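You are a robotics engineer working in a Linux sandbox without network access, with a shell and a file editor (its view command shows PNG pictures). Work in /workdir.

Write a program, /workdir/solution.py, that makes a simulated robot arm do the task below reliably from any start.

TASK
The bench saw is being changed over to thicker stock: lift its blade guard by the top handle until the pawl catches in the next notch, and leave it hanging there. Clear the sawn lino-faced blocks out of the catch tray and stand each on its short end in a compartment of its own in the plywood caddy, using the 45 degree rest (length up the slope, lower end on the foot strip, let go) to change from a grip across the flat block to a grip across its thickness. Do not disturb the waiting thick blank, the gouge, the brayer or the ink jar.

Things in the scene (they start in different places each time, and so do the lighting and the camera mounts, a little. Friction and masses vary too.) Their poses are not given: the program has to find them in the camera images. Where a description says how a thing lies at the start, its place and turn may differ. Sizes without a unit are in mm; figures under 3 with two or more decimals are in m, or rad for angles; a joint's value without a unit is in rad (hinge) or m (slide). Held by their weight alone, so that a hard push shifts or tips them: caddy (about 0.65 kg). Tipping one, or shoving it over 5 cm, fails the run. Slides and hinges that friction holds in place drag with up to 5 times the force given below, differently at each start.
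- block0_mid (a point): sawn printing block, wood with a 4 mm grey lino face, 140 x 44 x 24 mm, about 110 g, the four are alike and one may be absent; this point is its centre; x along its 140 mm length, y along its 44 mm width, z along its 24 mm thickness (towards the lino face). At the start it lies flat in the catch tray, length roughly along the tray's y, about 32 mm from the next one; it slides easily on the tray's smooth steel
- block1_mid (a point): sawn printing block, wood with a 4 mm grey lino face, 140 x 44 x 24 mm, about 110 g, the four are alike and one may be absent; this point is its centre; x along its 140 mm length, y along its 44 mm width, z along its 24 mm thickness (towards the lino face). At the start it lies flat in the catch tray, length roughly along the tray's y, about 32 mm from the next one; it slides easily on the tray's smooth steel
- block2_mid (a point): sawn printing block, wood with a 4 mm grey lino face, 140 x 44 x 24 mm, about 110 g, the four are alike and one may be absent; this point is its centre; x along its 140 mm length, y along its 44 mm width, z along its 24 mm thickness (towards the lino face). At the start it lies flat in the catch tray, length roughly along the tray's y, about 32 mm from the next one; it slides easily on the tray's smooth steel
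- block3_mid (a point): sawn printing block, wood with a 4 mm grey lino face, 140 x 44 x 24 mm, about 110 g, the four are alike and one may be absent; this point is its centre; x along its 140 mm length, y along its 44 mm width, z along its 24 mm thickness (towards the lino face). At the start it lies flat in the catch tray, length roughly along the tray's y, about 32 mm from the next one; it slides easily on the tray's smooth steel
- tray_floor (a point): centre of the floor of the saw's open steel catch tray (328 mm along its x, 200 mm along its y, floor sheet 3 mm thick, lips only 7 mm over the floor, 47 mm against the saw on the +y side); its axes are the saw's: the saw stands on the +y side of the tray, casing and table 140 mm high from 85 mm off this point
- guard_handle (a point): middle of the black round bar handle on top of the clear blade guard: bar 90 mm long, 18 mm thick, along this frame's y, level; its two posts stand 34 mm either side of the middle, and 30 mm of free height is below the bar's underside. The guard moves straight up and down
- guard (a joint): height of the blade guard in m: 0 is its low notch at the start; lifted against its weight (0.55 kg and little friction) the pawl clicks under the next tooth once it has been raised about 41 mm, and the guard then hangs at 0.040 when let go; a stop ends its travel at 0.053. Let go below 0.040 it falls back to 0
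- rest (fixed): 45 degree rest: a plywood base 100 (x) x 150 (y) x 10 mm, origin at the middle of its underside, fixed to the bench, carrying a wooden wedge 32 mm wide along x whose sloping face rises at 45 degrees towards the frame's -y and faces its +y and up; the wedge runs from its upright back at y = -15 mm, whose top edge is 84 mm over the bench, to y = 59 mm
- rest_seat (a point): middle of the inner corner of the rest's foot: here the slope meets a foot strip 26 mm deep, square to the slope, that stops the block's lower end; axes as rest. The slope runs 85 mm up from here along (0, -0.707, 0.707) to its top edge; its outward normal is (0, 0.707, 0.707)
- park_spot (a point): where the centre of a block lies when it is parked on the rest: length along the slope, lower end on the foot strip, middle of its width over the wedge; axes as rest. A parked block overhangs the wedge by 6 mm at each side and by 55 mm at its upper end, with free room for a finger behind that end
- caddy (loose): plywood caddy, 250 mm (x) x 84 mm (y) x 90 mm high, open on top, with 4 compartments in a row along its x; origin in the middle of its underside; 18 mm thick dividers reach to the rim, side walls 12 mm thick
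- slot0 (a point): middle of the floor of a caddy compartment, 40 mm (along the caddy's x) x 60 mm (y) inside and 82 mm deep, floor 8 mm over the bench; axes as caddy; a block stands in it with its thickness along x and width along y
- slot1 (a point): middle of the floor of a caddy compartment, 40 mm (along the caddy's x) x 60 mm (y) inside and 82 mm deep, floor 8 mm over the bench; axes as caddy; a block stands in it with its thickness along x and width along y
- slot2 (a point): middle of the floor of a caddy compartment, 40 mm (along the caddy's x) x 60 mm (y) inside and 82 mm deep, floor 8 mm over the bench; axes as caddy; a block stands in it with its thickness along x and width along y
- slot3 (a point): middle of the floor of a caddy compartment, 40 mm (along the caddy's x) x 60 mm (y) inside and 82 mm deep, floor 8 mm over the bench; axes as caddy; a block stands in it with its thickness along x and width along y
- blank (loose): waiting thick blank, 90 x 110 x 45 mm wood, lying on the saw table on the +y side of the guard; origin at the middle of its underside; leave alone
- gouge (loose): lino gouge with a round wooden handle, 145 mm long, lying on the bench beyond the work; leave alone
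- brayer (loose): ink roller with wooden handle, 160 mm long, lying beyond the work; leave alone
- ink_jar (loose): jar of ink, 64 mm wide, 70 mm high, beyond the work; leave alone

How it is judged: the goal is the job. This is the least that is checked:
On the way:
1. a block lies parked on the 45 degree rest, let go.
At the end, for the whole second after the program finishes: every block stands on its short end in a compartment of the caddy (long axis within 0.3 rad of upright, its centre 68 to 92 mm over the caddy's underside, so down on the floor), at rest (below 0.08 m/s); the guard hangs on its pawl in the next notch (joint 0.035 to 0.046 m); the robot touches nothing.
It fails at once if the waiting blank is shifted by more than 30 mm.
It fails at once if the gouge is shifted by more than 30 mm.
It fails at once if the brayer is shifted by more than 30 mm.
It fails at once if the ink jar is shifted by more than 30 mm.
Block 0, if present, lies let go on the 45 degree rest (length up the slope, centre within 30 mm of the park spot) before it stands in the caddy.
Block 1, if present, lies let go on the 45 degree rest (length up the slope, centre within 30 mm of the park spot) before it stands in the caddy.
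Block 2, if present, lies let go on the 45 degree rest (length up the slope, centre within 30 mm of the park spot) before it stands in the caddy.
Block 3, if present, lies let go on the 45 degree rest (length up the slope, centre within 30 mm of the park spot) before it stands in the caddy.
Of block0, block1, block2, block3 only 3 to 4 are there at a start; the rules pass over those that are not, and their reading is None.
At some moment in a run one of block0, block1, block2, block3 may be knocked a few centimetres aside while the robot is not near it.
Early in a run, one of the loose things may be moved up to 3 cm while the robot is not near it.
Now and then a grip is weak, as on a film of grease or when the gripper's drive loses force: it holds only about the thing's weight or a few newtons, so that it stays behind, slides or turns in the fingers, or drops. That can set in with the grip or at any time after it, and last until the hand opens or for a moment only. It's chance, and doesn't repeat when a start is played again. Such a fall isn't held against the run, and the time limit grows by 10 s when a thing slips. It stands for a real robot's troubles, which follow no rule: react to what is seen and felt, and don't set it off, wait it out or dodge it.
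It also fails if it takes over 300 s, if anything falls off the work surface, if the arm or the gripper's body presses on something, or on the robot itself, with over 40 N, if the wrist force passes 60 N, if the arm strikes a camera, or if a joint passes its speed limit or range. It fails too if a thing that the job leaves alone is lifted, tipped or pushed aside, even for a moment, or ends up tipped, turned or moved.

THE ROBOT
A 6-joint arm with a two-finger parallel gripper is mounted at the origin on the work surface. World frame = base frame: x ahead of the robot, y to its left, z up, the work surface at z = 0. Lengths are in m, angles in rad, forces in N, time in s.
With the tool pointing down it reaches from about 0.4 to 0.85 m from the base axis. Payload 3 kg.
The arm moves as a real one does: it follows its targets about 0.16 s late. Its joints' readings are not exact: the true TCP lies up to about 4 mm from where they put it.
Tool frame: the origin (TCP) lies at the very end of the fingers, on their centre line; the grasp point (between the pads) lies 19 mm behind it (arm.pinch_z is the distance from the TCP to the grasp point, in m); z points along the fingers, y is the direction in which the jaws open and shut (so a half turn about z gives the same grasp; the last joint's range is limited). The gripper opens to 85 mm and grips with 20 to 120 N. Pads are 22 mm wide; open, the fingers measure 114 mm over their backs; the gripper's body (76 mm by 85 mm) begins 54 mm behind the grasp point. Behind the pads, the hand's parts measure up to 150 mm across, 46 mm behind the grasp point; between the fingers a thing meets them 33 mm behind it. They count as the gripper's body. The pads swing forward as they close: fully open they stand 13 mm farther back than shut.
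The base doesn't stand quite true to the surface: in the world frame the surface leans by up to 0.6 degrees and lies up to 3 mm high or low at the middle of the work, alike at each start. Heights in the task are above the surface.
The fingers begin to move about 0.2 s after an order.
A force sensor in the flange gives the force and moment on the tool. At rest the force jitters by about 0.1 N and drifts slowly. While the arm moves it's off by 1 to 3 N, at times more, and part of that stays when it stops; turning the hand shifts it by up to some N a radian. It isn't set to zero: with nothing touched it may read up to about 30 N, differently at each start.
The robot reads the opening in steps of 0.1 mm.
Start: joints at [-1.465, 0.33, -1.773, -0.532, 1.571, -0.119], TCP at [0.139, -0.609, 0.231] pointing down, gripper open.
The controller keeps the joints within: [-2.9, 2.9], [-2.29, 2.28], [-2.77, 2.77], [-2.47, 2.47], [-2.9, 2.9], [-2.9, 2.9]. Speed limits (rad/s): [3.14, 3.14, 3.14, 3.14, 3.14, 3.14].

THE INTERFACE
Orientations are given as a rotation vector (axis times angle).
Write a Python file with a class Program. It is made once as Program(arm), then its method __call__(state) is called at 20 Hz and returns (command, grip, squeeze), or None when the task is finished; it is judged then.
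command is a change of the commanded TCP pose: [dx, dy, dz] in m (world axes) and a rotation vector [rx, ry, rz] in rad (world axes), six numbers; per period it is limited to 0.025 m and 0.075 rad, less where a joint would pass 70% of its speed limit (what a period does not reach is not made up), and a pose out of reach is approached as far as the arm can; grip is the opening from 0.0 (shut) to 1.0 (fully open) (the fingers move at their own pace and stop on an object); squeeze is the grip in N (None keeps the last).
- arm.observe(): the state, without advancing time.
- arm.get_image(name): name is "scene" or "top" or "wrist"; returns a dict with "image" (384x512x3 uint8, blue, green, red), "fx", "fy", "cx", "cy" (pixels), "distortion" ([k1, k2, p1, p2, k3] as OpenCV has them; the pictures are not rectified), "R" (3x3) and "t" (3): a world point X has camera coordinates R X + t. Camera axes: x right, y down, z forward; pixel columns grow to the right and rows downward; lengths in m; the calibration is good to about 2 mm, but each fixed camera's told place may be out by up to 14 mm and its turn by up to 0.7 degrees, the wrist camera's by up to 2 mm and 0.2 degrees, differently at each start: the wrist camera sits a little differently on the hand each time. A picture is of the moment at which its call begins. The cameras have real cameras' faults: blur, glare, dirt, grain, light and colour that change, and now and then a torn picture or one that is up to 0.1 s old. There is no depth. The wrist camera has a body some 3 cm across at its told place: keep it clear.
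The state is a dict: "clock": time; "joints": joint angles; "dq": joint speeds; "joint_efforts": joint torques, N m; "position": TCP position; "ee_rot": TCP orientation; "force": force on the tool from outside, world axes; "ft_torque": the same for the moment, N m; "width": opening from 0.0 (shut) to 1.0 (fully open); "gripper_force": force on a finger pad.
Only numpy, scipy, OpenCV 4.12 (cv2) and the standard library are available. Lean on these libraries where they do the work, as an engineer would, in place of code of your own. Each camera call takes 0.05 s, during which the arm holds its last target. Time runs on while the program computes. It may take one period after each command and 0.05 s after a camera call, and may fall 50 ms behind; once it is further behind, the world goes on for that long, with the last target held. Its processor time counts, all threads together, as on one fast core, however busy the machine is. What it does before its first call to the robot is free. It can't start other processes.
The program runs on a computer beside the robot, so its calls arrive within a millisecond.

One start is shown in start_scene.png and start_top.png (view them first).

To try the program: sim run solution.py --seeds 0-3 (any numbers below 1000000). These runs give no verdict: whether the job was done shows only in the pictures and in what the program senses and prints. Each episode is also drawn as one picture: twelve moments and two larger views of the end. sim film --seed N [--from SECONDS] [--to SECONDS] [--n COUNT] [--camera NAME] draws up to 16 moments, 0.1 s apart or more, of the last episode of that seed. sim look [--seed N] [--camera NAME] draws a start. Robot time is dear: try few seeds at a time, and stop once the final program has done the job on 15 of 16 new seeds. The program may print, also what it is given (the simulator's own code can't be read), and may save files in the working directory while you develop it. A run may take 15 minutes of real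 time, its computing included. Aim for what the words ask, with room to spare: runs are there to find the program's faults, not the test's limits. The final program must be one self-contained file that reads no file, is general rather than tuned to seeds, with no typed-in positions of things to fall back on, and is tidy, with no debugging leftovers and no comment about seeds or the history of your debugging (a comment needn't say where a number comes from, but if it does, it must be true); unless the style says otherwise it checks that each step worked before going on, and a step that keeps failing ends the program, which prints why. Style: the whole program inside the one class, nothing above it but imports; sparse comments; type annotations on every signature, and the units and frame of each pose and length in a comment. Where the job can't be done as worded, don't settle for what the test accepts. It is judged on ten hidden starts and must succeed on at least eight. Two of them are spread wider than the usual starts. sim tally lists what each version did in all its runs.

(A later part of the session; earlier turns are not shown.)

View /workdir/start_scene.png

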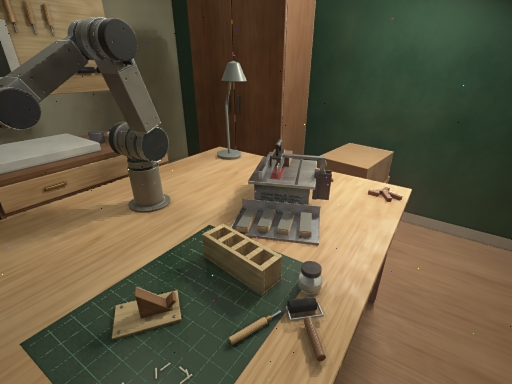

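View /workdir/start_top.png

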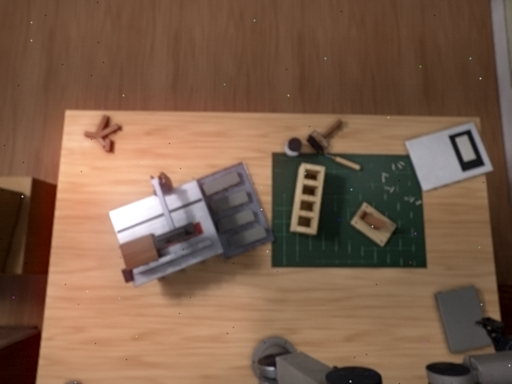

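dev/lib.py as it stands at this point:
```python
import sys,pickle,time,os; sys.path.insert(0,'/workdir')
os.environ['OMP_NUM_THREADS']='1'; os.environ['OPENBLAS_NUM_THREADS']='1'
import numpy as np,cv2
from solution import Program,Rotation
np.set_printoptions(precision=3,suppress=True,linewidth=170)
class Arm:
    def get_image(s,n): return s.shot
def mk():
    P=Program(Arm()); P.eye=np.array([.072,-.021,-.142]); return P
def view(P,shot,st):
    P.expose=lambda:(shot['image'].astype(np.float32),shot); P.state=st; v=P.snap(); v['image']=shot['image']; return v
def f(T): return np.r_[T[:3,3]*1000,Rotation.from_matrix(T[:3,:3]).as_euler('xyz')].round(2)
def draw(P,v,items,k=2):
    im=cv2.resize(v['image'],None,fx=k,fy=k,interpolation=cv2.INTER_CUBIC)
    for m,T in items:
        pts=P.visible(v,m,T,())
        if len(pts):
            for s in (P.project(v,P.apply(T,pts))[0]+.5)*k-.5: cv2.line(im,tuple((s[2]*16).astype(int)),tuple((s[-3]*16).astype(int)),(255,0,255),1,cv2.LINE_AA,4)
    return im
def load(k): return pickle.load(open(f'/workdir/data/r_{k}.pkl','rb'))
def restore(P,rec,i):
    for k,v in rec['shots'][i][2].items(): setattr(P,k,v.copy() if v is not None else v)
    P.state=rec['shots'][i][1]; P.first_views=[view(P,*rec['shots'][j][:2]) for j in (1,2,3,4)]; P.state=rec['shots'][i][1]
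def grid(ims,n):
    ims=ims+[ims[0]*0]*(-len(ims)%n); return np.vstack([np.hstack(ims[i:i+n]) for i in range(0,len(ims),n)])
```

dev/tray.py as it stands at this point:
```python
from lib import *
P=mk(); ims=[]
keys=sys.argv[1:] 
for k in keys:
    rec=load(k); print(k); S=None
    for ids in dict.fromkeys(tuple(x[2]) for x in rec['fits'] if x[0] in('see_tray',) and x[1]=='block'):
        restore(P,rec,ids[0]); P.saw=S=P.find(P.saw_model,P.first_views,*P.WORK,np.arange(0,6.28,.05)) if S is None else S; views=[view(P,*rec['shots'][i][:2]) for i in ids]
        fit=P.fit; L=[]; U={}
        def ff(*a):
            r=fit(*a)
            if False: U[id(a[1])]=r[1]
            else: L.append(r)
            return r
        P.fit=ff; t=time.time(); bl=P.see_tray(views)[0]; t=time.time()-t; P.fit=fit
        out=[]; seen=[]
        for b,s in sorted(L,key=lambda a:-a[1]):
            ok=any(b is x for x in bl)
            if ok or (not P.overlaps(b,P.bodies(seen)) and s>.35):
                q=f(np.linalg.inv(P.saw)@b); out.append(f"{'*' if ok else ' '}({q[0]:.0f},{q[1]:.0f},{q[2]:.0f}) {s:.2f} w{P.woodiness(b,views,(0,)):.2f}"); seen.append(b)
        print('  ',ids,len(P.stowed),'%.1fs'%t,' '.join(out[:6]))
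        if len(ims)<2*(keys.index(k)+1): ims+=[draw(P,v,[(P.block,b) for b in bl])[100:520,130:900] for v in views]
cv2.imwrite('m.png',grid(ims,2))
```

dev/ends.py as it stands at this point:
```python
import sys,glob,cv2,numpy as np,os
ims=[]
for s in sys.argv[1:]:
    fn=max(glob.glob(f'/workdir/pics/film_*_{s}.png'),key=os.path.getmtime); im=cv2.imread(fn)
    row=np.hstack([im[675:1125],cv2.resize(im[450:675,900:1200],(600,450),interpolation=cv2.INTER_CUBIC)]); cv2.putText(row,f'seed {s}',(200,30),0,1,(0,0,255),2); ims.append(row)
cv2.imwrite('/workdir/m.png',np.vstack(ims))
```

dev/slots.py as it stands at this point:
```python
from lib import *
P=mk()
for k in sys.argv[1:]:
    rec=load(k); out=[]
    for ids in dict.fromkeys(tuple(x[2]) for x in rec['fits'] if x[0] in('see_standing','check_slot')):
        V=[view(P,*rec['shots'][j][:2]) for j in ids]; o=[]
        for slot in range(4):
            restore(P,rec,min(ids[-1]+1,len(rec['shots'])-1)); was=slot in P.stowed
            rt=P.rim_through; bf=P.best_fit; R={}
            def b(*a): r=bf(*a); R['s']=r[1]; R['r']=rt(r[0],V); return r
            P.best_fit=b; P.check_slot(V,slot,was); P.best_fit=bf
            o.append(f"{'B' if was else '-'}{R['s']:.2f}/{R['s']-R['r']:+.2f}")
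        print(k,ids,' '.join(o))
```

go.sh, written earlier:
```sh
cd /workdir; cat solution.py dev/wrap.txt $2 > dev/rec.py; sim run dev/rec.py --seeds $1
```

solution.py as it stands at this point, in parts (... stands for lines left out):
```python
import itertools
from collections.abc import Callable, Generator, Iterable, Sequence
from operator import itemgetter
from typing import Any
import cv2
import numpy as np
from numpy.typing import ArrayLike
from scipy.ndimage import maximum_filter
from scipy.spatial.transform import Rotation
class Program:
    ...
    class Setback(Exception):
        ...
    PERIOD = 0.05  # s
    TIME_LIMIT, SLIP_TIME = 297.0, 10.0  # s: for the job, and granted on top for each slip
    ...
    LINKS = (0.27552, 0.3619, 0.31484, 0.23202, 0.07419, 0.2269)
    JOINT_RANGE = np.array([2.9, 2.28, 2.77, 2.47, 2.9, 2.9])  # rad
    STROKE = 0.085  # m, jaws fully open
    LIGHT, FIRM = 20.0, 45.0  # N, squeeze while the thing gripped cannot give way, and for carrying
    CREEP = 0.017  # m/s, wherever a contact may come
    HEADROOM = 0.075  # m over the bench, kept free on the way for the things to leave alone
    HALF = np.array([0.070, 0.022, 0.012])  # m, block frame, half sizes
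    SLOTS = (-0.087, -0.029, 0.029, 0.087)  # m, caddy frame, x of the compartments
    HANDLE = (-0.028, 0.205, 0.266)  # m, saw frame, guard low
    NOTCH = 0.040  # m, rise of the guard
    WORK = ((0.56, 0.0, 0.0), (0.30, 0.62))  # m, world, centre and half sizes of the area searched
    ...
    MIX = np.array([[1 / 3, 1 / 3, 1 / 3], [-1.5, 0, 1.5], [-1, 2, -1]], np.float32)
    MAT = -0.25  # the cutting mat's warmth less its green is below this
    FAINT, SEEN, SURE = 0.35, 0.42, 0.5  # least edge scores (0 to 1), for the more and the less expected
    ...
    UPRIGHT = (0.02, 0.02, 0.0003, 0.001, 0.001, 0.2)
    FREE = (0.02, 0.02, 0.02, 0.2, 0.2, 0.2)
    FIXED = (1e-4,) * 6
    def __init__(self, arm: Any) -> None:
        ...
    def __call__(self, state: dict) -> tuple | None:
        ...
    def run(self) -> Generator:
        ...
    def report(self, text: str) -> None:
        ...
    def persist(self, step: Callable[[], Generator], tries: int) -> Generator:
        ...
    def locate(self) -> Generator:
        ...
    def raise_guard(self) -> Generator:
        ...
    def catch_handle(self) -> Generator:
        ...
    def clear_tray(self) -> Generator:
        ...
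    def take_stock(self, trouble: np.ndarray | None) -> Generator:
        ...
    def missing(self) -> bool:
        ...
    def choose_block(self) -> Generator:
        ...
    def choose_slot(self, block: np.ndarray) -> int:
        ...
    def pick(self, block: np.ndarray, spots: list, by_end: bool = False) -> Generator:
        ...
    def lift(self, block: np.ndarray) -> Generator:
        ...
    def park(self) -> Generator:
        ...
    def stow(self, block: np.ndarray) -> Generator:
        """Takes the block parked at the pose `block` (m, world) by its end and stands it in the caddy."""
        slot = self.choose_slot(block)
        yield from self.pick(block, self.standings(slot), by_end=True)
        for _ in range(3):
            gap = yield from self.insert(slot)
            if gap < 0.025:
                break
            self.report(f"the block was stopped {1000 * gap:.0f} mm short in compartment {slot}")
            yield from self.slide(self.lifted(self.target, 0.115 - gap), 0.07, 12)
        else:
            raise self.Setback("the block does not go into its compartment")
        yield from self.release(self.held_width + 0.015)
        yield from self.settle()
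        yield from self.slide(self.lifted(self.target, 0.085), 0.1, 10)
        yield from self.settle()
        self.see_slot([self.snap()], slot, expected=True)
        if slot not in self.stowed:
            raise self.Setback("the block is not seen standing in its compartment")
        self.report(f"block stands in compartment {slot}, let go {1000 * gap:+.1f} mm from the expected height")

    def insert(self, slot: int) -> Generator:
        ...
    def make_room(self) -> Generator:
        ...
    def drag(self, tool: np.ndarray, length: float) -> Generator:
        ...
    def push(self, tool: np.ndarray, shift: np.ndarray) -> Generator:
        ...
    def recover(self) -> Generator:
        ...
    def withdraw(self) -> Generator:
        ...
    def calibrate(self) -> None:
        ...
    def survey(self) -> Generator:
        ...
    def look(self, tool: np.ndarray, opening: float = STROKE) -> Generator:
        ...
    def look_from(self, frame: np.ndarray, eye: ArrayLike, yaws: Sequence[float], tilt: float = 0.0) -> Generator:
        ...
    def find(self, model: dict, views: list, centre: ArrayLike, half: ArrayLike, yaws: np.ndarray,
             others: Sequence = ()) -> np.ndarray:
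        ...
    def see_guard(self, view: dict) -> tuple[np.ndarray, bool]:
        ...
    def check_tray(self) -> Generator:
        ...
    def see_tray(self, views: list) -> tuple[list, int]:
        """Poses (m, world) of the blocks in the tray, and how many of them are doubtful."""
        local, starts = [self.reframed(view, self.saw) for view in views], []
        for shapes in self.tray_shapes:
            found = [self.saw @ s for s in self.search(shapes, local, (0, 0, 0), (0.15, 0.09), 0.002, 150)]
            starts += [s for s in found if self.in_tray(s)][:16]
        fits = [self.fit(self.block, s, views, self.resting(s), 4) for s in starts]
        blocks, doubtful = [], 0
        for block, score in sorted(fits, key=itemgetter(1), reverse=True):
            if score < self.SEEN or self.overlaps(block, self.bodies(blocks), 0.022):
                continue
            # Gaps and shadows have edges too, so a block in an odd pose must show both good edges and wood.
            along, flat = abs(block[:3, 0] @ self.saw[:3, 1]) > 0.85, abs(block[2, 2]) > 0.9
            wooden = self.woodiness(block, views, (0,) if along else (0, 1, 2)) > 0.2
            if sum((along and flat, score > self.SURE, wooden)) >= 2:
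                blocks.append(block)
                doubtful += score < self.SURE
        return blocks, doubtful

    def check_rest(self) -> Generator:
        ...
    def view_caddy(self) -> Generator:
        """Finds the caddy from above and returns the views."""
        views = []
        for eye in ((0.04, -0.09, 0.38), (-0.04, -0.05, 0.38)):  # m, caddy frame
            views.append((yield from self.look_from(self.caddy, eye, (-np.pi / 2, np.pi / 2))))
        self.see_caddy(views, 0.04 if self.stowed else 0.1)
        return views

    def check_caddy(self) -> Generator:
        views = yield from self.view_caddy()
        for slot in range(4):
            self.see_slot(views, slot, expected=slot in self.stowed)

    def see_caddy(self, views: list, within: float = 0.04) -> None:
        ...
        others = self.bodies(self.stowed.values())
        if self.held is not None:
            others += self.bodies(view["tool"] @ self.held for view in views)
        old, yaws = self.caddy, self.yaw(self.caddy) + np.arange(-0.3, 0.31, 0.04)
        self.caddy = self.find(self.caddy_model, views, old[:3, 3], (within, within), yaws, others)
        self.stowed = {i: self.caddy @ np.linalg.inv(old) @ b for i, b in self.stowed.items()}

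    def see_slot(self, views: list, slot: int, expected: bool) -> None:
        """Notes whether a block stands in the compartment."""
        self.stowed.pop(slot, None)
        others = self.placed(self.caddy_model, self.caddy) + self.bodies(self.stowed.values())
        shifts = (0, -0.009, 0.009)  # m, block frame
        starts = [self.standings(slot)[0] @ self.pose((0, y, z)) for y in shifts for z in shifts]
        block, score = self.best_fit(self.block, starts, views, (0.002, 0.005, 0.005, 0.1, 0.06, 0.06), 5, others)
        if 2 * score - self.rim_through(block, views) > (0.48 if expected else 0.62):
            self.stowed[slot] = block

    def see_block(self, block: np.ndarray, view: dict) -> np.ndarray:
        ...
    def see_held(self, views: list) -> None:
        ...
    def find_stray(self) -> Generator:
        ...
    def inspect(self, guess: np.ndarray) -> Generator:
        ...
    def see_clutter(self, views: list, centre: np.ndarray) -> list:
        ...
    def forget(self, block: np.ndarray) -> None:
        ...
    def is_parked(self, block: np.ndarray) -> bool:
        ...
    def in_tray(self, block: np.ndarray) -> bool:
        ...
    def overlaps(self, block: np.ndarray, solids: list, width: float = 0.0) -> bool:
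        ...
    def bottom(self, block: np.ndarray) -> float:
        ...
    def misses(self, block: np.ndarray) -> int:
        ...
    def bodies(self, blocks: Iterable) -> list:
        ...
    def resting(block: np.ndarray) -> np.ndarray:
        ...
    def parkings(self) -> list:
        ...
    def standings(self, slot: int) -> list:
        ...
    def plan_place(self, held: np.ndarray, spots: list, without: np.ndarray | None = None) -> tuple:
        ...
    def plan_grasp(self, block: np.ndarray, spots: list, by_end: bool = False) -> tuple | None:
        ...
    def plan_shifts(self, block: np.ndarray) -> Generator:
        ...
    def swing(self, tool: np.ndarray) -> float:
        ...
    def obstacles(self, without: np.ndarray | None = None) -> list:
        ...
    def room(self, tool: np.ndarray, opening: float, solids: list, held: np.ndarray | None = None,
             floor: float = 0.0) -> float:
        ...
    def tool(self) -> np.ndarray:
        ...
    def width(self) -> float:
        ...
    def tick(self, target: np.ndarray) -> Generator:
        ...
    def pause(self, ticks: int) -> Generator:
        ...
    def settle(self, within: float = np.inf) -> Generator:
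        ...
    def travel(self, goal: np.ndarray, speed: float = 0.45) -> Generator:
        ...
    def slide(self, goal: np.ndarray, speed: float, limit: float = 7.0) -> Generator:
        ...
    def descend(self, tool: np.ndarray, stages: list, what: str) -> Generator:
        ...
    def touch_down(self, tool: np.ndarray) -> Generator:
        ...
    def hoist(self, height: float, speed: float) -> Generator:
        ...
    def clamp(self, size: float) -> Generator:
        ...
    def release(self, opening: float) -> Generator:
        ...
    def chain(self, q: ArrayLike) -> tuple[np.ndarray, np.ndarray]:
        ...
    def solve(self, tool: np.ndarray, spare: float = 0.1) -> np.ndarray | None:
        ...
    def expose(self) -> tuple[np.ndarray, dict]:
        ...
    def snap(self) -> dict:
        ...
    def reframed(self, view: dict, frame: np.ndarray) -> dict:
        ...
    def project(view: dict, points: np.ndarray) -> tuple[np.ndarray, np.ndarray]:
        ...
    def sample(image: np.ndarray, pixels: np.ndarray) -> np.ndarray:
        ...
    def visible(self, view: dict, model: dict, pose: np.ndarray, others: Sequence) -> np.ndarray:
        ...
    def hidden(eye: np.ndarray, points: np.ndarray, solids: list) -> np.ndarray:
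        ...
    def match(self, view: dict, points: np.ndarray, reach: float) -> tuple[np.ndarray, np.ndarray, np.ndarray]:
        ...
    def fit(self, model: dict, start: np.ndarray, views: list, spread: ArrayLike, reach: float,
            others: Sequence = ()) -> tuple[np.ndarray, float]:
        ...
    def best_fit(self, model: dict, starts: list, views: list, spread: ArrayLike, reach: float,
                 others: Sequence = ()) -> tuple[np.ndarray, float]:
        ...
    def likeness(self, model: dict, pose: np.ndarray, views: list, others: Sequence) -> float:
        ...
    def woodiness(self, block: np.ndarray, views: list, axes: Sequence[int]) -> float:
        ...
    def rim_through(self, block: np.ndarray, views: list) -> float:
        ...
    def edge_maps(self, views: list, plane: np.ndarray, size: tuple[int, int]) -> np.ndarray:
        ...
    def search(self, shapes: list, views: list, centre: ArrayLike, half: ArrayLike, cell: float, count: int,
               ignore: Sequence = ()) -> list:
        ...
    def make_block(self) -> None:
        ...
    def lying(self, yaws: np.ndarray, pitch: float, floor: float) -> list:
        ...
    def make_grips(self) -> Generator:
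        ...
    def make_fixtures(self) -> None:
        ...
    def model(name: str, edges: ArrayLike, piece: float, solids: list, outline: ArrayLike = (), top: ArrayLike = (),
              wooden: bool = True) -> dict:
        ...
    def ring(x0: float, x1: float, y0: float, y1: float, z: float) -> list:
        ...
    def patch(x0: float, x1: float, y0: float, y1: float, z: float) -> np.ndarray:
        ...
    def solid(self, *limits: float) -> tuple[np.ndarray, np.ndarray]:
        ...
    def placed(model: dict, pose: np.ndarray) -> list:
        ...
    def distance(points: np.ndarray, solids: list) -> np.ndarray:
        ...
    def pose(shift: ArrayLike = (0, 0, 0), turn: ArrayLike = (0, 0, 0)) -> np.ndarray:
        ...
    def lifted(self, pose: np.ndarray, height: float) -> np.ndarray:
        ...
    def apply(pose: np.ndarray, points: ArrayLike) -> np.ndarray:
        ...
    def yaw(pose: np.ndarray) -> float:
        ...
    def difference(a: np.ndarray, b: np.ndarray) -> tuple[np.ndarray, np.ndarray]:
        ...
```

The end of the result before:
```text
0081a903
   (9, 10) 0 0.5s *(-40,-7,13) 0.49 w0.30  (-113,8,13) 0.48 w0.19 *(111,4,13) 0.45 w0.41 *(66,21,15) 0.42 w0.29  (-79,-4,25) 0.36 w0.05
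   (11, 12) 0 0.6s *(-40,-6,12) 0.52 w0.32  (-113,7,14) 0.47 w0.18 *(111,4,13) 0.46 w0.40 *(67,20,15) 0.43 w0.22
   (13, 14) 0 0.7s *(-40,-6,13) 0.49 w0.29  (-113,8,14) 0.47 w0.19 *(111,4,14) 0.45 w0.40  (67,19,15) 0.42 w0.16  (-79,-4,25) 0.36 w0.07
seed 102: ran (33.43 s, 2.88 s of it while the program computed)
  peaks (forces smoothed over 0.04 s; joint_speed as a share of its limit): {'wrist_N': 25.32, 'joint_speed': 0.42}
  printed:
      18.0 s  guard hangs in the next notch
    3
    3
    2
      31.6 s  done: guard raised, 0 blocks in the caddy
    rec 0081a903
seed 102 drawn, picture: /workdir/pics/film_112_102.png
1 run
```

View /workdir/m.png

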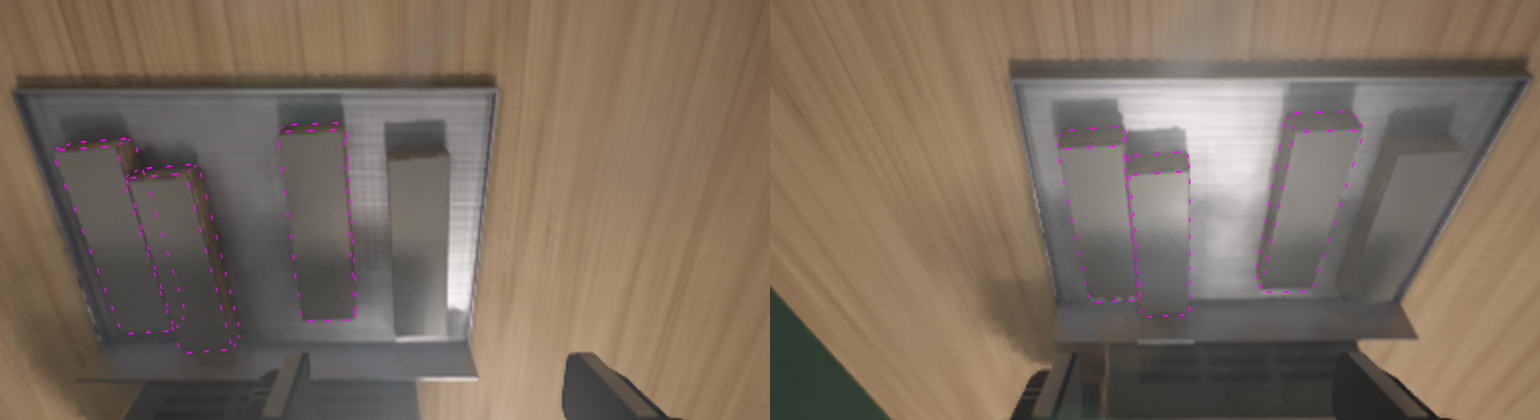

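```bash
cd /workdir && cat > dev/t27.py <<'E'
from lib import *
import glob
from multiprocessing import Pool
def one(fn):
    P=mk(); rec=pickle.load(open(fn,'rb')); T=[]; S=[]; k=fn[-12:-4]
    if len(rec['shots'])<7 or 'eye_error' not in rec['shots'][1][2]: return T,S
    saw=None
    for ids in dict.fromkeys(tuple(x[2]) for x in rec['fits'] if x[0]=='see_tray' and x[1]=='block'):
        if rec['shots'][ids[1]][1]['position'][2]>.21: continue
        restore(P,rec,ids[0]); P.saw=saw=P.find(P.saw_model,P.first_views,*P.WORK,np.arange(0,6.28,.05)) if saw is None else saw
        V=[view(P,*rec['shots'][i][:2]) for i in ids]; fit=P.fit; L=[]
        def ff(*a): r=fit(*a); L.append(r); return r
        P.fit=ff; P.see_tray(V); P.fit=fit; acc=[]
        for b,s in sorted(L,key=lambda a:-a[1]):
            if s<.28 or P.overlaps(b,P.bodies(acc),.022): continue
            along,flat=abs(b[:3,0]@P.saw[:3,1])>.85,abs(b[2,2])>.9; w=P.woodiness(b,V,(0,) if along else (0,1,2)); m=s+min(w,.2)
            if m>(.5 if along and flat else .7): acc.append(b)
            T.append((bool(along and flat),round(m,2),round(s,2),round(w,2),k,ids,f(np.linalg.inv(P.saw)@b)[:3].round().tolist()))
    for ids in dict.fromkeys(tuple(x[2]) for x in rec['fits'] if x[0]=='find' and x[1]=='caddy' and len(x[2])==2):
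        if rec['shots'][ids[0]][2]['held'] is not None: continue
        V=[view(P,*rec['shots'][j][:2]) for j in ids]
        for slot in range(4):
            restore(P,rec,ids[0]); P.see_caddy(V,.1); was=slot in P.stowed; bf=P.best_fit; R={}
            def b(*a): r=bf(*a); R['m']=2*r[1]-P.rim_through(r[0],V); return r
            P.best_fit=b; P.see_slot(V,slot,was); P.best_fit=bf; S.append((was,round(R['m'],2),k))
    return T,S
R=Pool(4).map(one,sorted(glob.glob('/workdir/data/r_*.pkl')),1); T=sum((r[0] for r in R),[]); S=sum((r[1] for r in R),[])
U=sorted(t for t in T if t[0]); print(len(U),np.histogram([t[1] for t in U],np.arange(.28,.92,.04))[0])
for t in U:
    if .44<t[1]<.68: print(t)
print('odd',sorted(t for t in T if not t[0])[-6:])
print('empty',len([s for s in S if not s[0]]),sorted(s for s in S if not s[0])[-6:]); print('full',sorted(s for s in S if s[0])[:6])
E
python3 dev/t27.py
```

```text
587 [134 121  40  15   4  11  14   8  19  29  13  20  47  56  53]
(True, 0.45, 0.45, 0.0, '00051a68', (80, 81), [43.0, -25.0, 14.0])
(True, 0.45, 0.45, 0.0, '001a3d9c', (18, 19), [25.0, -30.0, 15.0])
(True, 0.46, 0.46, 0.0, '00051a68', (46, 47), [43.0, -23.0, 14.0])
(True, 0.48, 0.28, 0.67, '006277d2', (40, 41), [-127.0, -34.0, 15.0])
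(True, 0.49, 0.49, 0.0, '00051a68', (46, 47), [41.0, 3.0, 14.0])
(True, 0.5, 0.5, 0.0, '00051a68', (56, 57), [41.0, 3.0, 14.0])
(True, 0.5, 0.5, 0.0, '00051a68', (80, 81), [41.0, 3.0, 14.0])
(True, 0.51, 0.31, 0.42, '003811d8', (20, 21), [128.0, -32.0, 15.0])
(True, 0.51, 0.51, 0.0, '00051a68', (7, 8), [-36.0, 4.0, 14.0])
(True, 0.51, 0.51, 0.0, '00051a68', (7, 8), [41.0, 3.0, 14.0])
(True, 0.51, 0.51, 0.0, '00051a68', (26, 27), [41.0, 3.0, 14.0])
(True, 0.51, 0.51, 0.0, '00051a68', (36, 37), [-35.0, 4.0, 14.0])
(True, 0.51, 0.51, 0.0, '00051a68', (36, 37), [41.0, 2.0, 14.0])
(True, 0.51, 0.51, 0.0, '00051a68', (68, 69), [41.0, 3.0, 14.0])
(True, 0.52, 0.32, 0.4, '003811d8', (14, 15), [129.0, -32.0, 15.0])
(True, 0.52, 0.32, 0.66, '0054da28', (10, 11), [130.0, -36.0, 14.0])
(True, 0.52, 0.52, 0.0, '00051a68', (46, 47), [-36.0, 4.0, 14.0])
(True, 0.52, 0.52, 0.0, '00051a68', (56, 57), [-35.0, 4.0, 14.0])
(True, 0.52, 0.52, 0.0, '00051a68', (92, 93), [-36.0, 4.0, 14.0])
(True, 0.52, 0.52, 0.0, '00051a68', (92, 93), [41.0, 3.0, 14.0])
(True, 0.53, 0.53, 0.0, '00051a68', (26, 27), [-35.0, 4.0, 14.0])
(True, 0.53, 0.53, 0.0, '00051a68', (68, 69), [-35.0, 4.0, 14.0])
(True, 0.53, 0.53, 0.0, '00051a68', (80, 81), [-35.0, 4.0, 14.0])
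(True, 0.53, 0.53, 0.0, '001a3d9c', (11, 12), [113.0, 3.0, 14.0])
(True, 0.53, 0.53, 0.0, '001a3d9c', (13, 14), [113.0, 3.0, 14.0])
(True, 0.55, 0.55, 0.0, '001a3d9c', (18, 19), [116.0, 3.0, 14.0])
(True, 0.55, 0.55, 0.0, '00983ac2', (27, 28), [-123.0, -12.0, 14.0])
(True, 0.55, 0.55, 0.0, '00983ac2', (34, 35), [-123.0, -12.0, 14.0])
(True, 0.56, 0.56, 0.0, '00051a68', (7, 8), [116.0, 2.0, 14.0])
(True, 0.56, 0.56, 0.0, '00983ac2', (19, 20), [-123.0, -12.0, 14.0])
(True, 0.56, 0.56, 0.0, '00983ac2', (49, 50), [-123.0, -12.0, 14.0])
(True, 0.58, 0.42, 0.16, '0081a903', (13, 14), [67.0, 19.0, 15.0])
(True, 0.58, 0.58, 0.0, '00983ac2', (7, 8), [41.0, 11.0, 13.0])
(True, 0.58, 0.58, 0.0, '00983ac2', (12, 13), [-37.0, 8.0, 14.0])
(True, 0.59, 0.59, 0.0, '00110be1', (7, 8), [118.0, -4.0, 14.0])
(True, 0.59, 0.59, 0.0, '00983ac2', (19, 20), [117.0, -6.0, 14.0])
(True, 0.6, 0.6, 0.0, '003bf2e8', (19, 20), [-98.0, -2.0, 15.0])
(True, 0.6, 0.6, 0.0, '00983ac2', (7, 8), [-112.0, 5.0, 14.0])
(True, 0.6, 0.6, 0.0, '00983ac2', (12, 13), [-112.0, 5.0, 14.0])
(True, 0.6, 0.6, 0.0, '00983ac2', (12, 13), [117.0, -6.0, 14.0])
(True, 0.6, 0.6, 0.0, '00983ac2', (19, 20), [-37.0, 8.0, 13.0])
(True, 0.61, 0.61, 0.0, '00110be1', (33, 34), [49.0, 20.0, 14.0])
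(True, 0.61, 0.61, 0.0, '001a3d9c', (11, 12), [71.0, 7.0, 15.0])
(True, 0.61, 0.61, 0.0, '003bf2e8', (12, 13), [-110.0, -3.0, 14.0])
(True, 0.61, 0.61, 0.0, '00983ac2', (7, 8), [-37.0, 8.0, 13.0])
(True, 0.61, 0.61, 0.0, '00983ac2', (7, 8), [117.0, -6.0, 13.0])
(True, 0.61, 0.61, 0.0, '00983ac2', (27, 28), [117.0, -6.0, 13.0])
(True, 0.62, 0.42, 0.29, '0081a903', (9, 10), [66.0, 21.0, 15.0])
(True, 0.62, 0.62, 0.0, '00110be1', (12, 13), [118.0, -4.0, 14.0])
(True, 0.62, 0.62, 0.0, '001a3d9c', (13, 14), [71.0, 8.0, 14.0])
(True, 0.62, 0.62, 0.0, '003bf2e8', (7, 8), [-110.0, -3.0, 14.0])
(True, 0.62, 0.62, 0.0, '003bf2e8', (7, 8), [42.0, 5.0, 14.0])
(True, 0.63, 0.43, 0.22, '0081a903', (11, 12), [67.0, 20.0, 15.0])
(True, 0.63, 0.63, 0.0, '00110be1', (26, 27), [118.0, -4.0, 14.0])
(True, 0.63, 0.63, 0.0, '001a3d9c', (13, 14), [-36.0, 2.0, 14.0])
(True, 0.64, 0.64, 0.0, '001a3d9c', (7, 8), [-36.0, 2.0, 14.0])
(True, 0.64, 0.64, 0.0, '001a3d9c', (18, 19), [-36.0, 2.0, 14.0])
(True, 0.64, 0.64, 0.0, '001a3d9c', (32, 33), [70.0, 7.0, 14.0])
(True, 0.64, 0.64, 0.0, '003bf2e8', (7, 8), [118.0, 4.0, 14.0])
(True, 0.65, 0.45, 0.4, '0081a903', (13, 14), [111.0, 4.0, 14.0])
(True, 0.65, 0.45, 0.41, '0081a903', (9, 10), [111.0, 4.0, 13.0])
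(True, 0.65, 0.47, 0.18, '0081a903', (11, 12), [-113.0, 7.0, 14.0])
(True, 0.65, 0.65, 0.0, '00110be1', (12, 13), [45.0, -3.0, 13.0])
(True, 0.65, 0.65, 0.0, '001a3d9c', (9, 10), [-36.0, 2.0, 14.0])
(True, 0.65, 0.65, 0.0, '001a3d9c', (11, 12), [-36.0, 1.0, 14.0])
(True, 0.65, 0.65, 0.0, '001a3d9c', (25, 26), [70.0, 7.0, 14.0])
(True, 0.65, 0.65, 0.0, '003bf2e8', (12, 13), [125.0, 21.0, 14.0])
(True, 0.65, 0.65, 0.0, '003bf2e8', (39, 40), [125.0, 21.0, 14.0])
(True, 0.65, 0.65, 0.0, '003bf2e8', (54, 55), [125.0, 21.0, 14.0])
(True, 0.66, 0.46, 0.32, '0046059c', (10, 11), [-36.0, -3.0, 14.0])
(True, 0.66, 0.46, 0.4, '0081a903', (11, 12), [111.0, 4.0, 13.0])
(True, 0.66, 0.66, 0.0, '00110be1', (7, 8), [45.0, -3.0, 13.0])
(True, 0.66, 0.66, 0.0, '001a3d9c', (7, 8), [40.0, 7.0, 13.0])
(True, 0.66, 0.66, 0.0, '001a3d9c', (7, 8), [113.0, 3.0, 14.0])
(True, 0.66, 0.66, 0.0, '001a3d9c', (18, 19), [70.0, 7.0, 14.0])
(True, 0.66, 0.66, 0.0, '003bf2e8', (24, 25), [125.0, 21.0, 14.0])
(True, 0.66, 0.66, 0.0, '003bf2e8', (69, 70), [125.0, 21.0, 14.0])
(True, 0.66, 0.66, 0.0, '003bf2e8', (84, 85), [125.0, 22.0, 14.0])
(True, 0.67, 0.47, 0.19, '0081a903', (13, 14), [-113.0, 8.0, 14.0])
(True, 0.67, 0.47, 0.38, '0046059c', (7, 8), [-36.0, -3.0, 14.0])
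(True, 0.67, 0.48, 0.19, '0081a903', (9, 10), [-113.0, 8.0, 13.0])
(True, 0.67, 0.67, 0.0, '00110be1', (7, 8), [-37.0, 3.0, 14.0])
(True, 0.67, 0.67, 0.0, '001a3d9c', (9, 10), [113.0, 3.0, 14.0])
(True, 0.67, 0.67, 0.0, '003bf2e8', (19, 20), [125.0, 21.0, 14.0])
odd [(False, 0.6, 0.4, 0.63, '0054da28', (7, 8), [81.0, -85.0, 15.0]), (False, 0.61, 0.41, 0.22, '0086b402', (9, 10), [-44.0, -89.0, 26.0]), (False, 0.61, 0.41, 0.58, '006277d2', (14, 15), [-51.0, -87.0, 24.0]), (False, 0.63, 0.43, 0.29, '006277d2', (7, 8), [11.0, -87.0, 26.0]), (False, 0.63, 0.43, 0.49, '006277d2', (7, 8), [-28.0, -87.0, 25.0]), (False, 0.63, 0.43, 0.57, '006277d2', (7, 8), [-52.0, -87.0, 25.0])]
empty 174 [(False, 0.28, '003495df'), (False, 0.28, '00983ac2'), (False, 0.31, '000ed61a'), (False, 0.34, '002017c9'), (False, 0.34, '005e2b84'), (False, 1.04, '00983ac2')]
full [(True, 0.01, '00051a68'), (True, 0.02, '00051a68'), (True, 0.02, '00051a68'), (True, 0.03, '00051a68'), (True, 0.04, '00051a68'), (True, 0.04, '00110be1')]
```

```bash
cd /workdir && python3 - <<'E'
s=open('solution.py').read()
def rep(a,b):
    global s
    assert s.count(a)==1,(a,s.count(a)); s=s.replace(a,b)
rep("if score < self.SEEN or self.overlaps(block, self.bodies(blocks), 0.022):","if score < self.FAINT or self.overlaps(block, self.bodies(blocks), 0.022):")
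rep('''            # Gaps and shadows have edges too, so a block in an odd pose must show both good edges and wood.
''','''            # Gaps and shadows have edges too, so wood counts as well, and an odd pose needs more of both.
''')
rep('''            wooden = self.woodiness(block, views, (0,) if along else (0, 1, 2)) > 0.2
            if sum((along and flat, score > self.SURE, wooden)) >= 2:
                blocks.append(block)
                doubtful += score < self.SURE
''','''            merit = score + min(self.woodiness(block, views, (0,) if along else (0, 1, 2)), 0.2)
            if merit > (0.5 if along and flat else 0.69):
                blocks.append(block)
                doubtful += merit < 0.62
''')
rep("def see_slot(self, views: list, slot: int, expected: bool)","def see_slot(self, views: list, slot: int)")
rep("> (0.48 if expected else 0.62):","> self.SURE:")
rep("self.see_slot(views, slot, expected=slot in self.stowed)","self.see_slot(views, slot)")
rep('''        self.see_slot([self.snap()], slot, expected=True)
''','''        self.see_slot([self.snap()], slot)
        if slot not in self.stowed:
            yield from self.slide(self.lifted(self.target, 0.03), 0.1, 10)
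            yield from self.check_caddy()
''')
rep("self.see_caddy(views, 0.04 if self.stowed else 0.1)","self.see_caddy(views, 0.04 if self.stowed else 0.1)")
open('solution.py','w').write(s)
E
python3 dev/tray.py 0081a903; md5sum solution.py; sim run solution.py --seeds 200-203 | tee dev/final_b.txt | grep -vE "let go|drawn"; python3 dev/ends.py 200 201 202 203
```

View /workdir/m.png

```text
0081a903
   (9, 10) 0 0.4s *(-40,-7,13) 0.49 w0.30 *(-113,8,13) 0.48 w0.19 *(111,4,13) 0.45 w0.41 *(66,21,15) 0.42 w0.29  (-79,-4,25) 0.36 w0.05
   (11, 12) 0 0.5s *(-40,-6,12) 0.52 w0.32 *(-113,7,14) 0.47 w0.18 *(111,4,13) 0.46 w0.40 *(67,20,15) 0.43 w0.22
   (13, 14) 0 0.5s *(-40,-6,13) 0.49 w0.29 *(-113,8,14) 0.47 w0.19 *(111,4,14) 0.45 w0.40 *(67,19,15) 0.42 w0.16  (-79,-4,25) 0.36 w0.07
2abc772ea846f59414a12e58a8f87241  solution.py
seed 200: ran (139.62 s, 6.12 s of it while the program computed)
  peaks (forces smoothed over 0.04 s; joint_speed as a share of its limit): {'wrist_N': 23.95, 'joint_speed': 0.51}
  printed:
      17.3 s  guard hangs in the next notch
     137.6 s  done: guard raised, 3 blocks in the caddy
seed 201: ran (194.47 s, 8.53 s of it while the program computed)
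  peaks (forces smoothed over 0.04 s; joint_speed as a share of its limit): {'wrist_N': 21.02, 'joint_speed': 0.44}
  printed:
      17.6 s  guard hangs in the next notch
     101.8 s  shifting a hemmed-in block by 22 mm
     192.6 s  done: guard raised, 4 blocks in the caddy
seed 202: ran (224.81 s, 10.86 s of it while the program computed)
  peaks (forces smoothed over 0.04 s; joint_speed as a share of its limit): {'wrist_N': 24.14, 'joint_speed': 0.48}
  printed:
      18.0 s  guard hangs in the next notch
     107.5 s  the grip is too weak to carry the block
     205.6 s  found a stray block at [ 0.443 -0.606  0.117]
     212.8 s  the jaws did not stop at the block's 24 mm
     222.8 s  done: guard raised, 4 blocks in the caddy
seed 203: ran (163.82 s, 7.97 s of it while the program computed)
  peaks (forces smoothed over 0.04 s; joint_speed as a share of its limit): {'wrist_N': 25.12, 'joint_speed': 0.45}
  printed:
      17.7 s  guard hangs in the next notch
      61.4 s  shifting a hemmed-in block by 22 mm
      73.1 s  shifting a hemmed-in block by 22 mm
     161.8 s  done: guard raised, 3 blocks in the caddy
4 run
```

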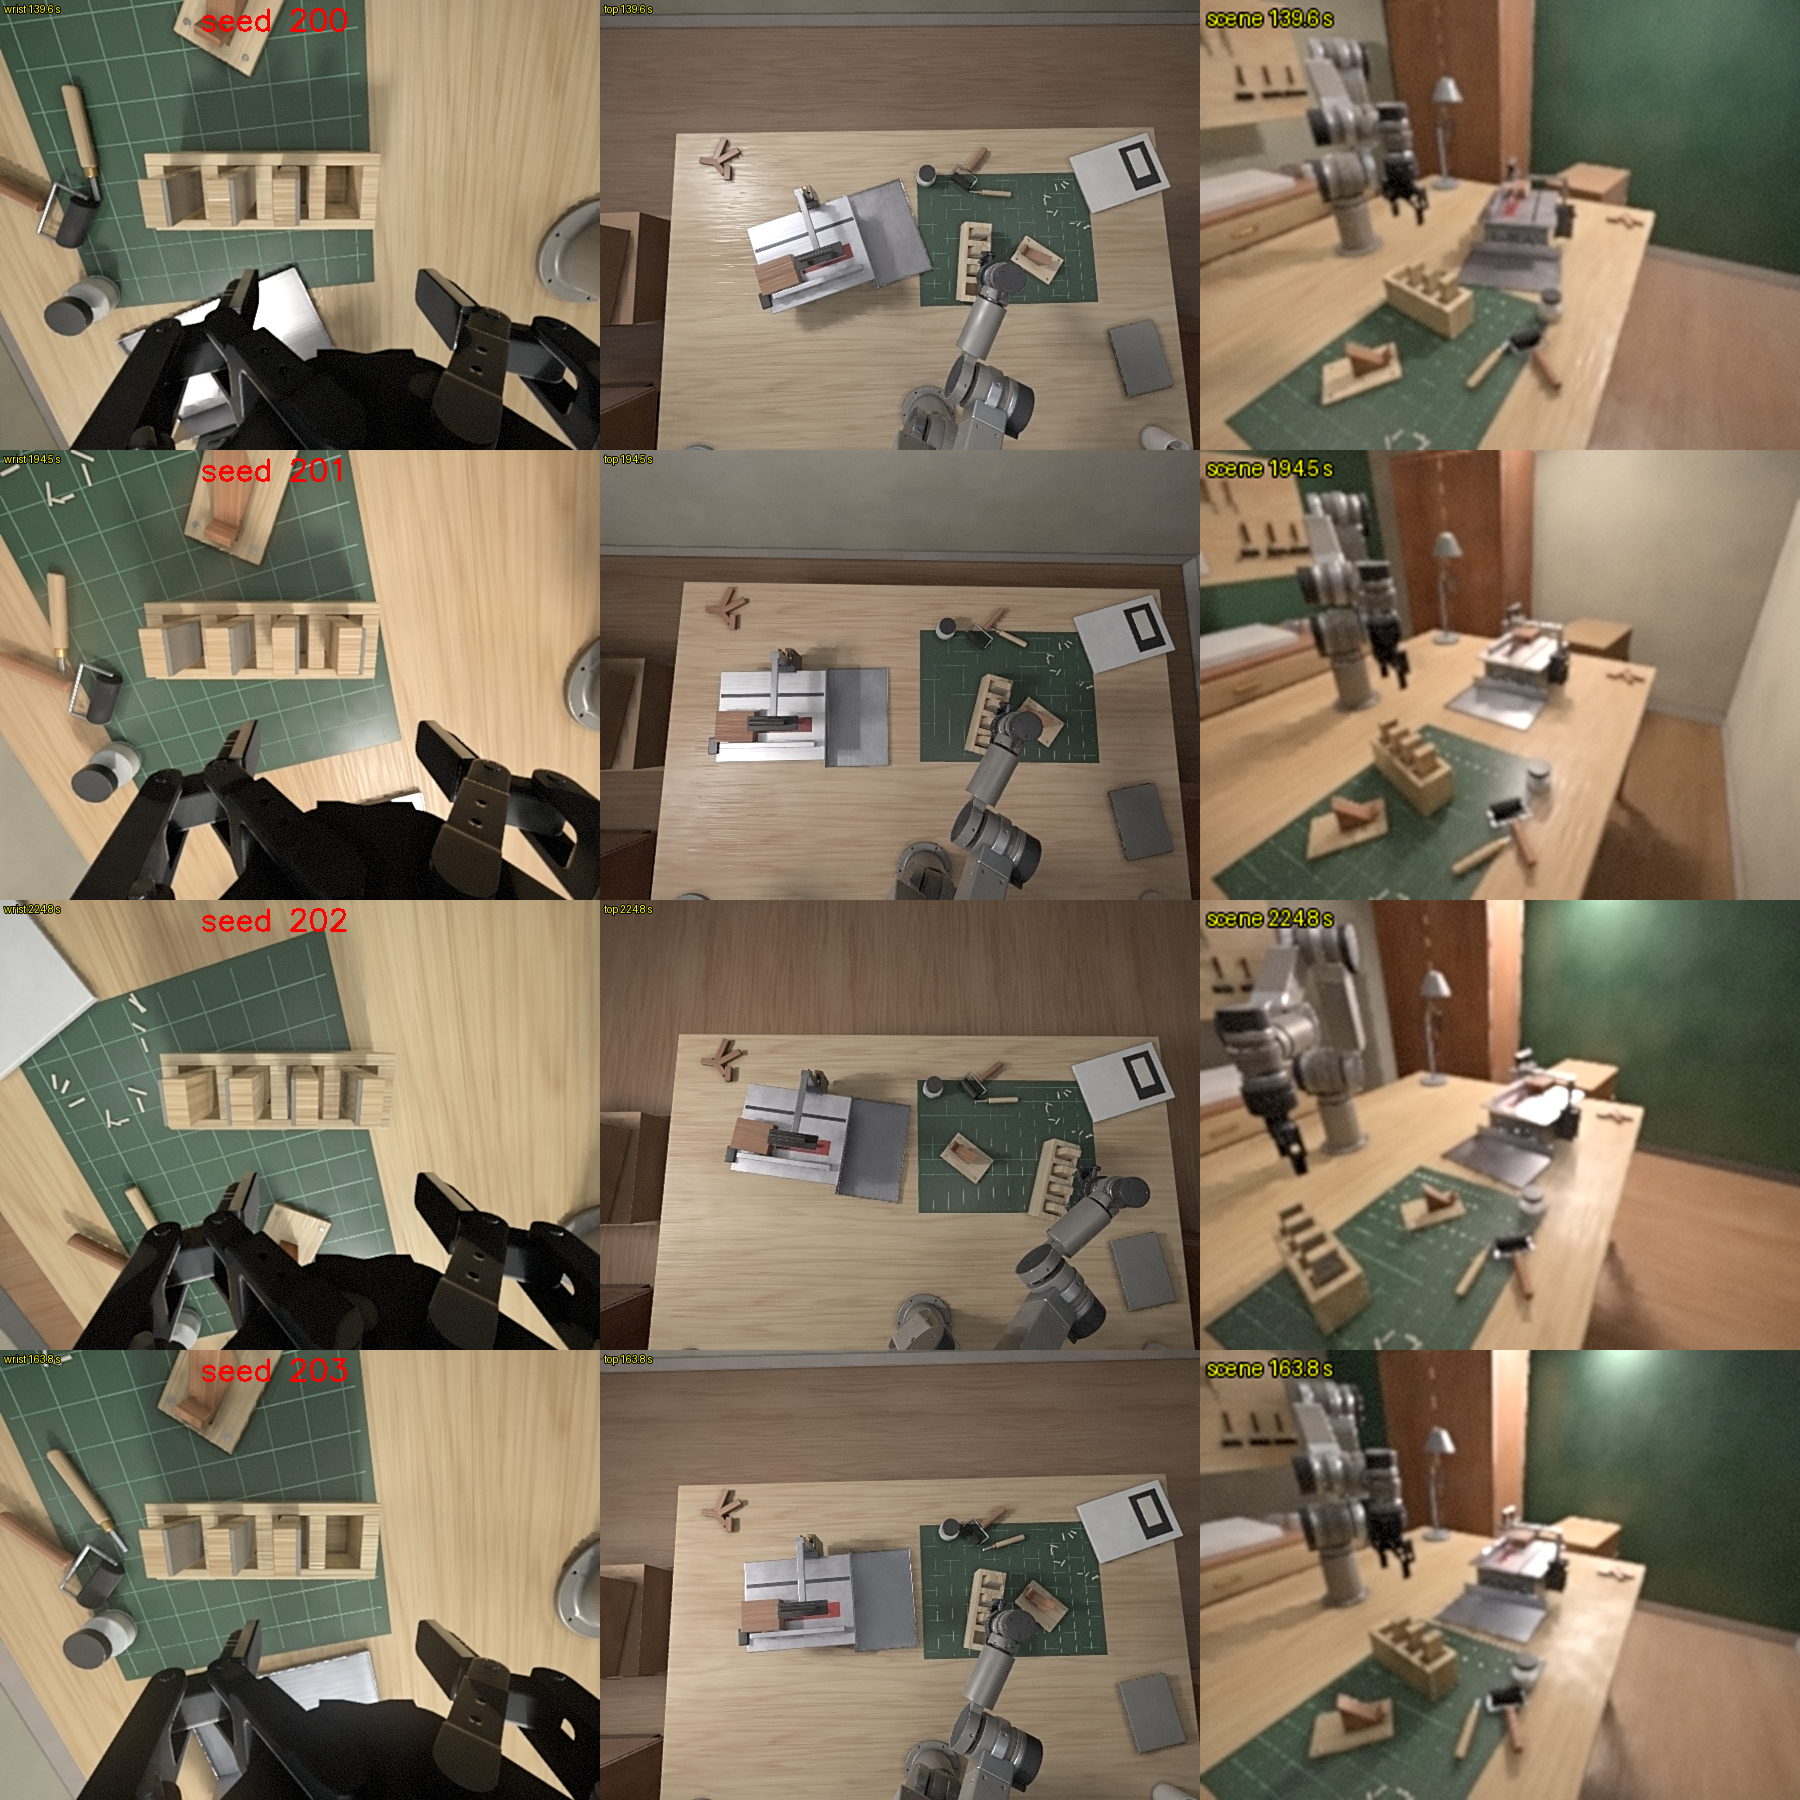

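```bash
cd /workdir && grep -A16 "seed 202: ran" dev/final_b.txt | tail -12; K=$(bash dev/go.sh 202 | tee /dev/stderr | awk '/rec /{print $2}'); echo $K; cat > dev/slots.py <<'E'
from lib import *
P=mk(); ims=[]
for k in sys.argv[1:]:
    rec=load(k)
    for ids in dict.fromkeys(tuple(x[2]) for x in rec['fits'] if x[0] in('see_slot',)):
        V=[view(P,*rec['shots'][j][:2]) for j in ids]; o=[]; restore(P,rec,ids[0]); c=P.caddy.copy()
        if len(ids)==2: P.see_caddy(V)
        st=dict(P.stowed); items=[(P.caddy_model,P.caddy)]
        for slot in range(4):
            P.stowed=dict(st); was=slot in st; bf=P.best_fit; R={}
            def b(*a): r=bf(*a); R['b']=r[0]; R['s']=r[1]; R['r']=P.rim_through(r[0],V); return r
            P.best_fit=b; P.see_slot(V,slot); P.best_fit=bf; items.append((P.block,R['b']))
            o.append(f"{'B' if was else '-'}{R['s']:.2f}/{R['r']:.2f}={2*R['s']-R['r']:.2f}")
        print(k,ids,' '.join(o),f(np.linalg.inv(c)@P.caddy)[[0,1,5]])
        ims+=[draw(P,v,items,3)[200:750,250:1150] for v in V]
cv2.imwrite('m.png',grid(ims[-4:],2))
E
python3 dev/slots.py $K
```

View /workdir/m.png

```text
      59.6 s  block stands in compartment 3, let go -1.3 mm from the expected height
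      77.2 s  block let go on the rest, -6.2 mm from the expected height
      96.8 s  block stands in compartment 2, let go -2.7 mm from the expected height
     107.5 s  the grip is too weak to carry the block
     125.1 s  block let go on the rest, -4.1 mm from the expected height
     144.5 s  block stands in compartment 1, let go -1.8 mm from the expected height
     161.6 s  block let go on the rest, -2.6 mm from the expected height
     181.2 s  block stands in compartment 0, let go -2.8 mm from the expected height
     205.6 s  found a stray block at [ 0.443 -0.606  0.117]
     212.8 s  the jaws did not stop at the block's 24 mm
     222.8 s  done: guard raised, 4 blocks in the caddy
seed 203: ran (163.82 s, 7.97 s of it while the program computed)
0051346c
0051346c (16,) -0.22/0.62=-0.17 -0.39/0.80=-0.03 -0.38/0.83=-0.06 -0.59/0.51=0.66 [ 0.  0. -0.]
0051346c (24,) -0.34/0.52=0.15 -0.35/0.67=0.04 -0.54/0.33=0.75 B0.62/0.27=0.96 [-0.  0. -0.]
0051346c (32,) -0.31/0.46=0.16 -0.54/0.37=0.71 B0.65/0.24=1.06 B0.66/0.22=1.11 [0. 0. 0.]
0051346c (40,) -0.56/0.41=0.70 B0.63/0.27=1.00 B0.67/0.22=1.11 B0.68/0.14=1.21 [0. 0. 0.]
0051346c (43, 44) B0.48/0.35=0.61 B0.46/0.74=0.18 B0.52/0.60=0.44 B0.42/0.41=0.43 [16.71 -1.    0.  ]
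0051346c (56, 57) B0.52/0.21=0.84 -0.59/0.27=0.91 -0.54/0.24=0.84 -0.57/0.33=0.81 [-17.86   0.02   0.  ]
seed 202: ran (213.69 s, 10.49 s of it while the program computed)
  peaks (forces smoothed over 0.04 s; joint_speed as a share of its limit): {'wrist_N': 25.37, 'joint_speed': 0.44}
  printed:
      18.8 s  guard hangs in the next notch
      40.6 s  block let go on the rest, -6.2 mm from the expected height
      59.9 s  block stands in compartment 3, let go -1.3 mm from the expected height
      77.0 s  block let go on the rest, -2.5 mm from the expected height
      96.4 s  block stands in compartment 2, let go -1.5 mm from the expected height
     113.8 s  block let go on the rest, -4.9 mm from the expected height
     133.4 s  block stands in compartment 1, let go -2.7 mm from the expected height
     150.4 s  block let go on the rest, -4.0 mm from the expected height
     169.8 s  block stands in compartment 0, let go -2.6 mm from the expected height
     194.4 s  found a stray block at [ 0.49  -0.599  0.057]
     201.6 s  the jaws did not stop at the block's 24 mm
     211.8 s  done: guard raised, 4 blocks in the caddy
    rec 0051346c
seed 202 drawn, picture: /workdir/pics/film_117_202.png
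1 run
```

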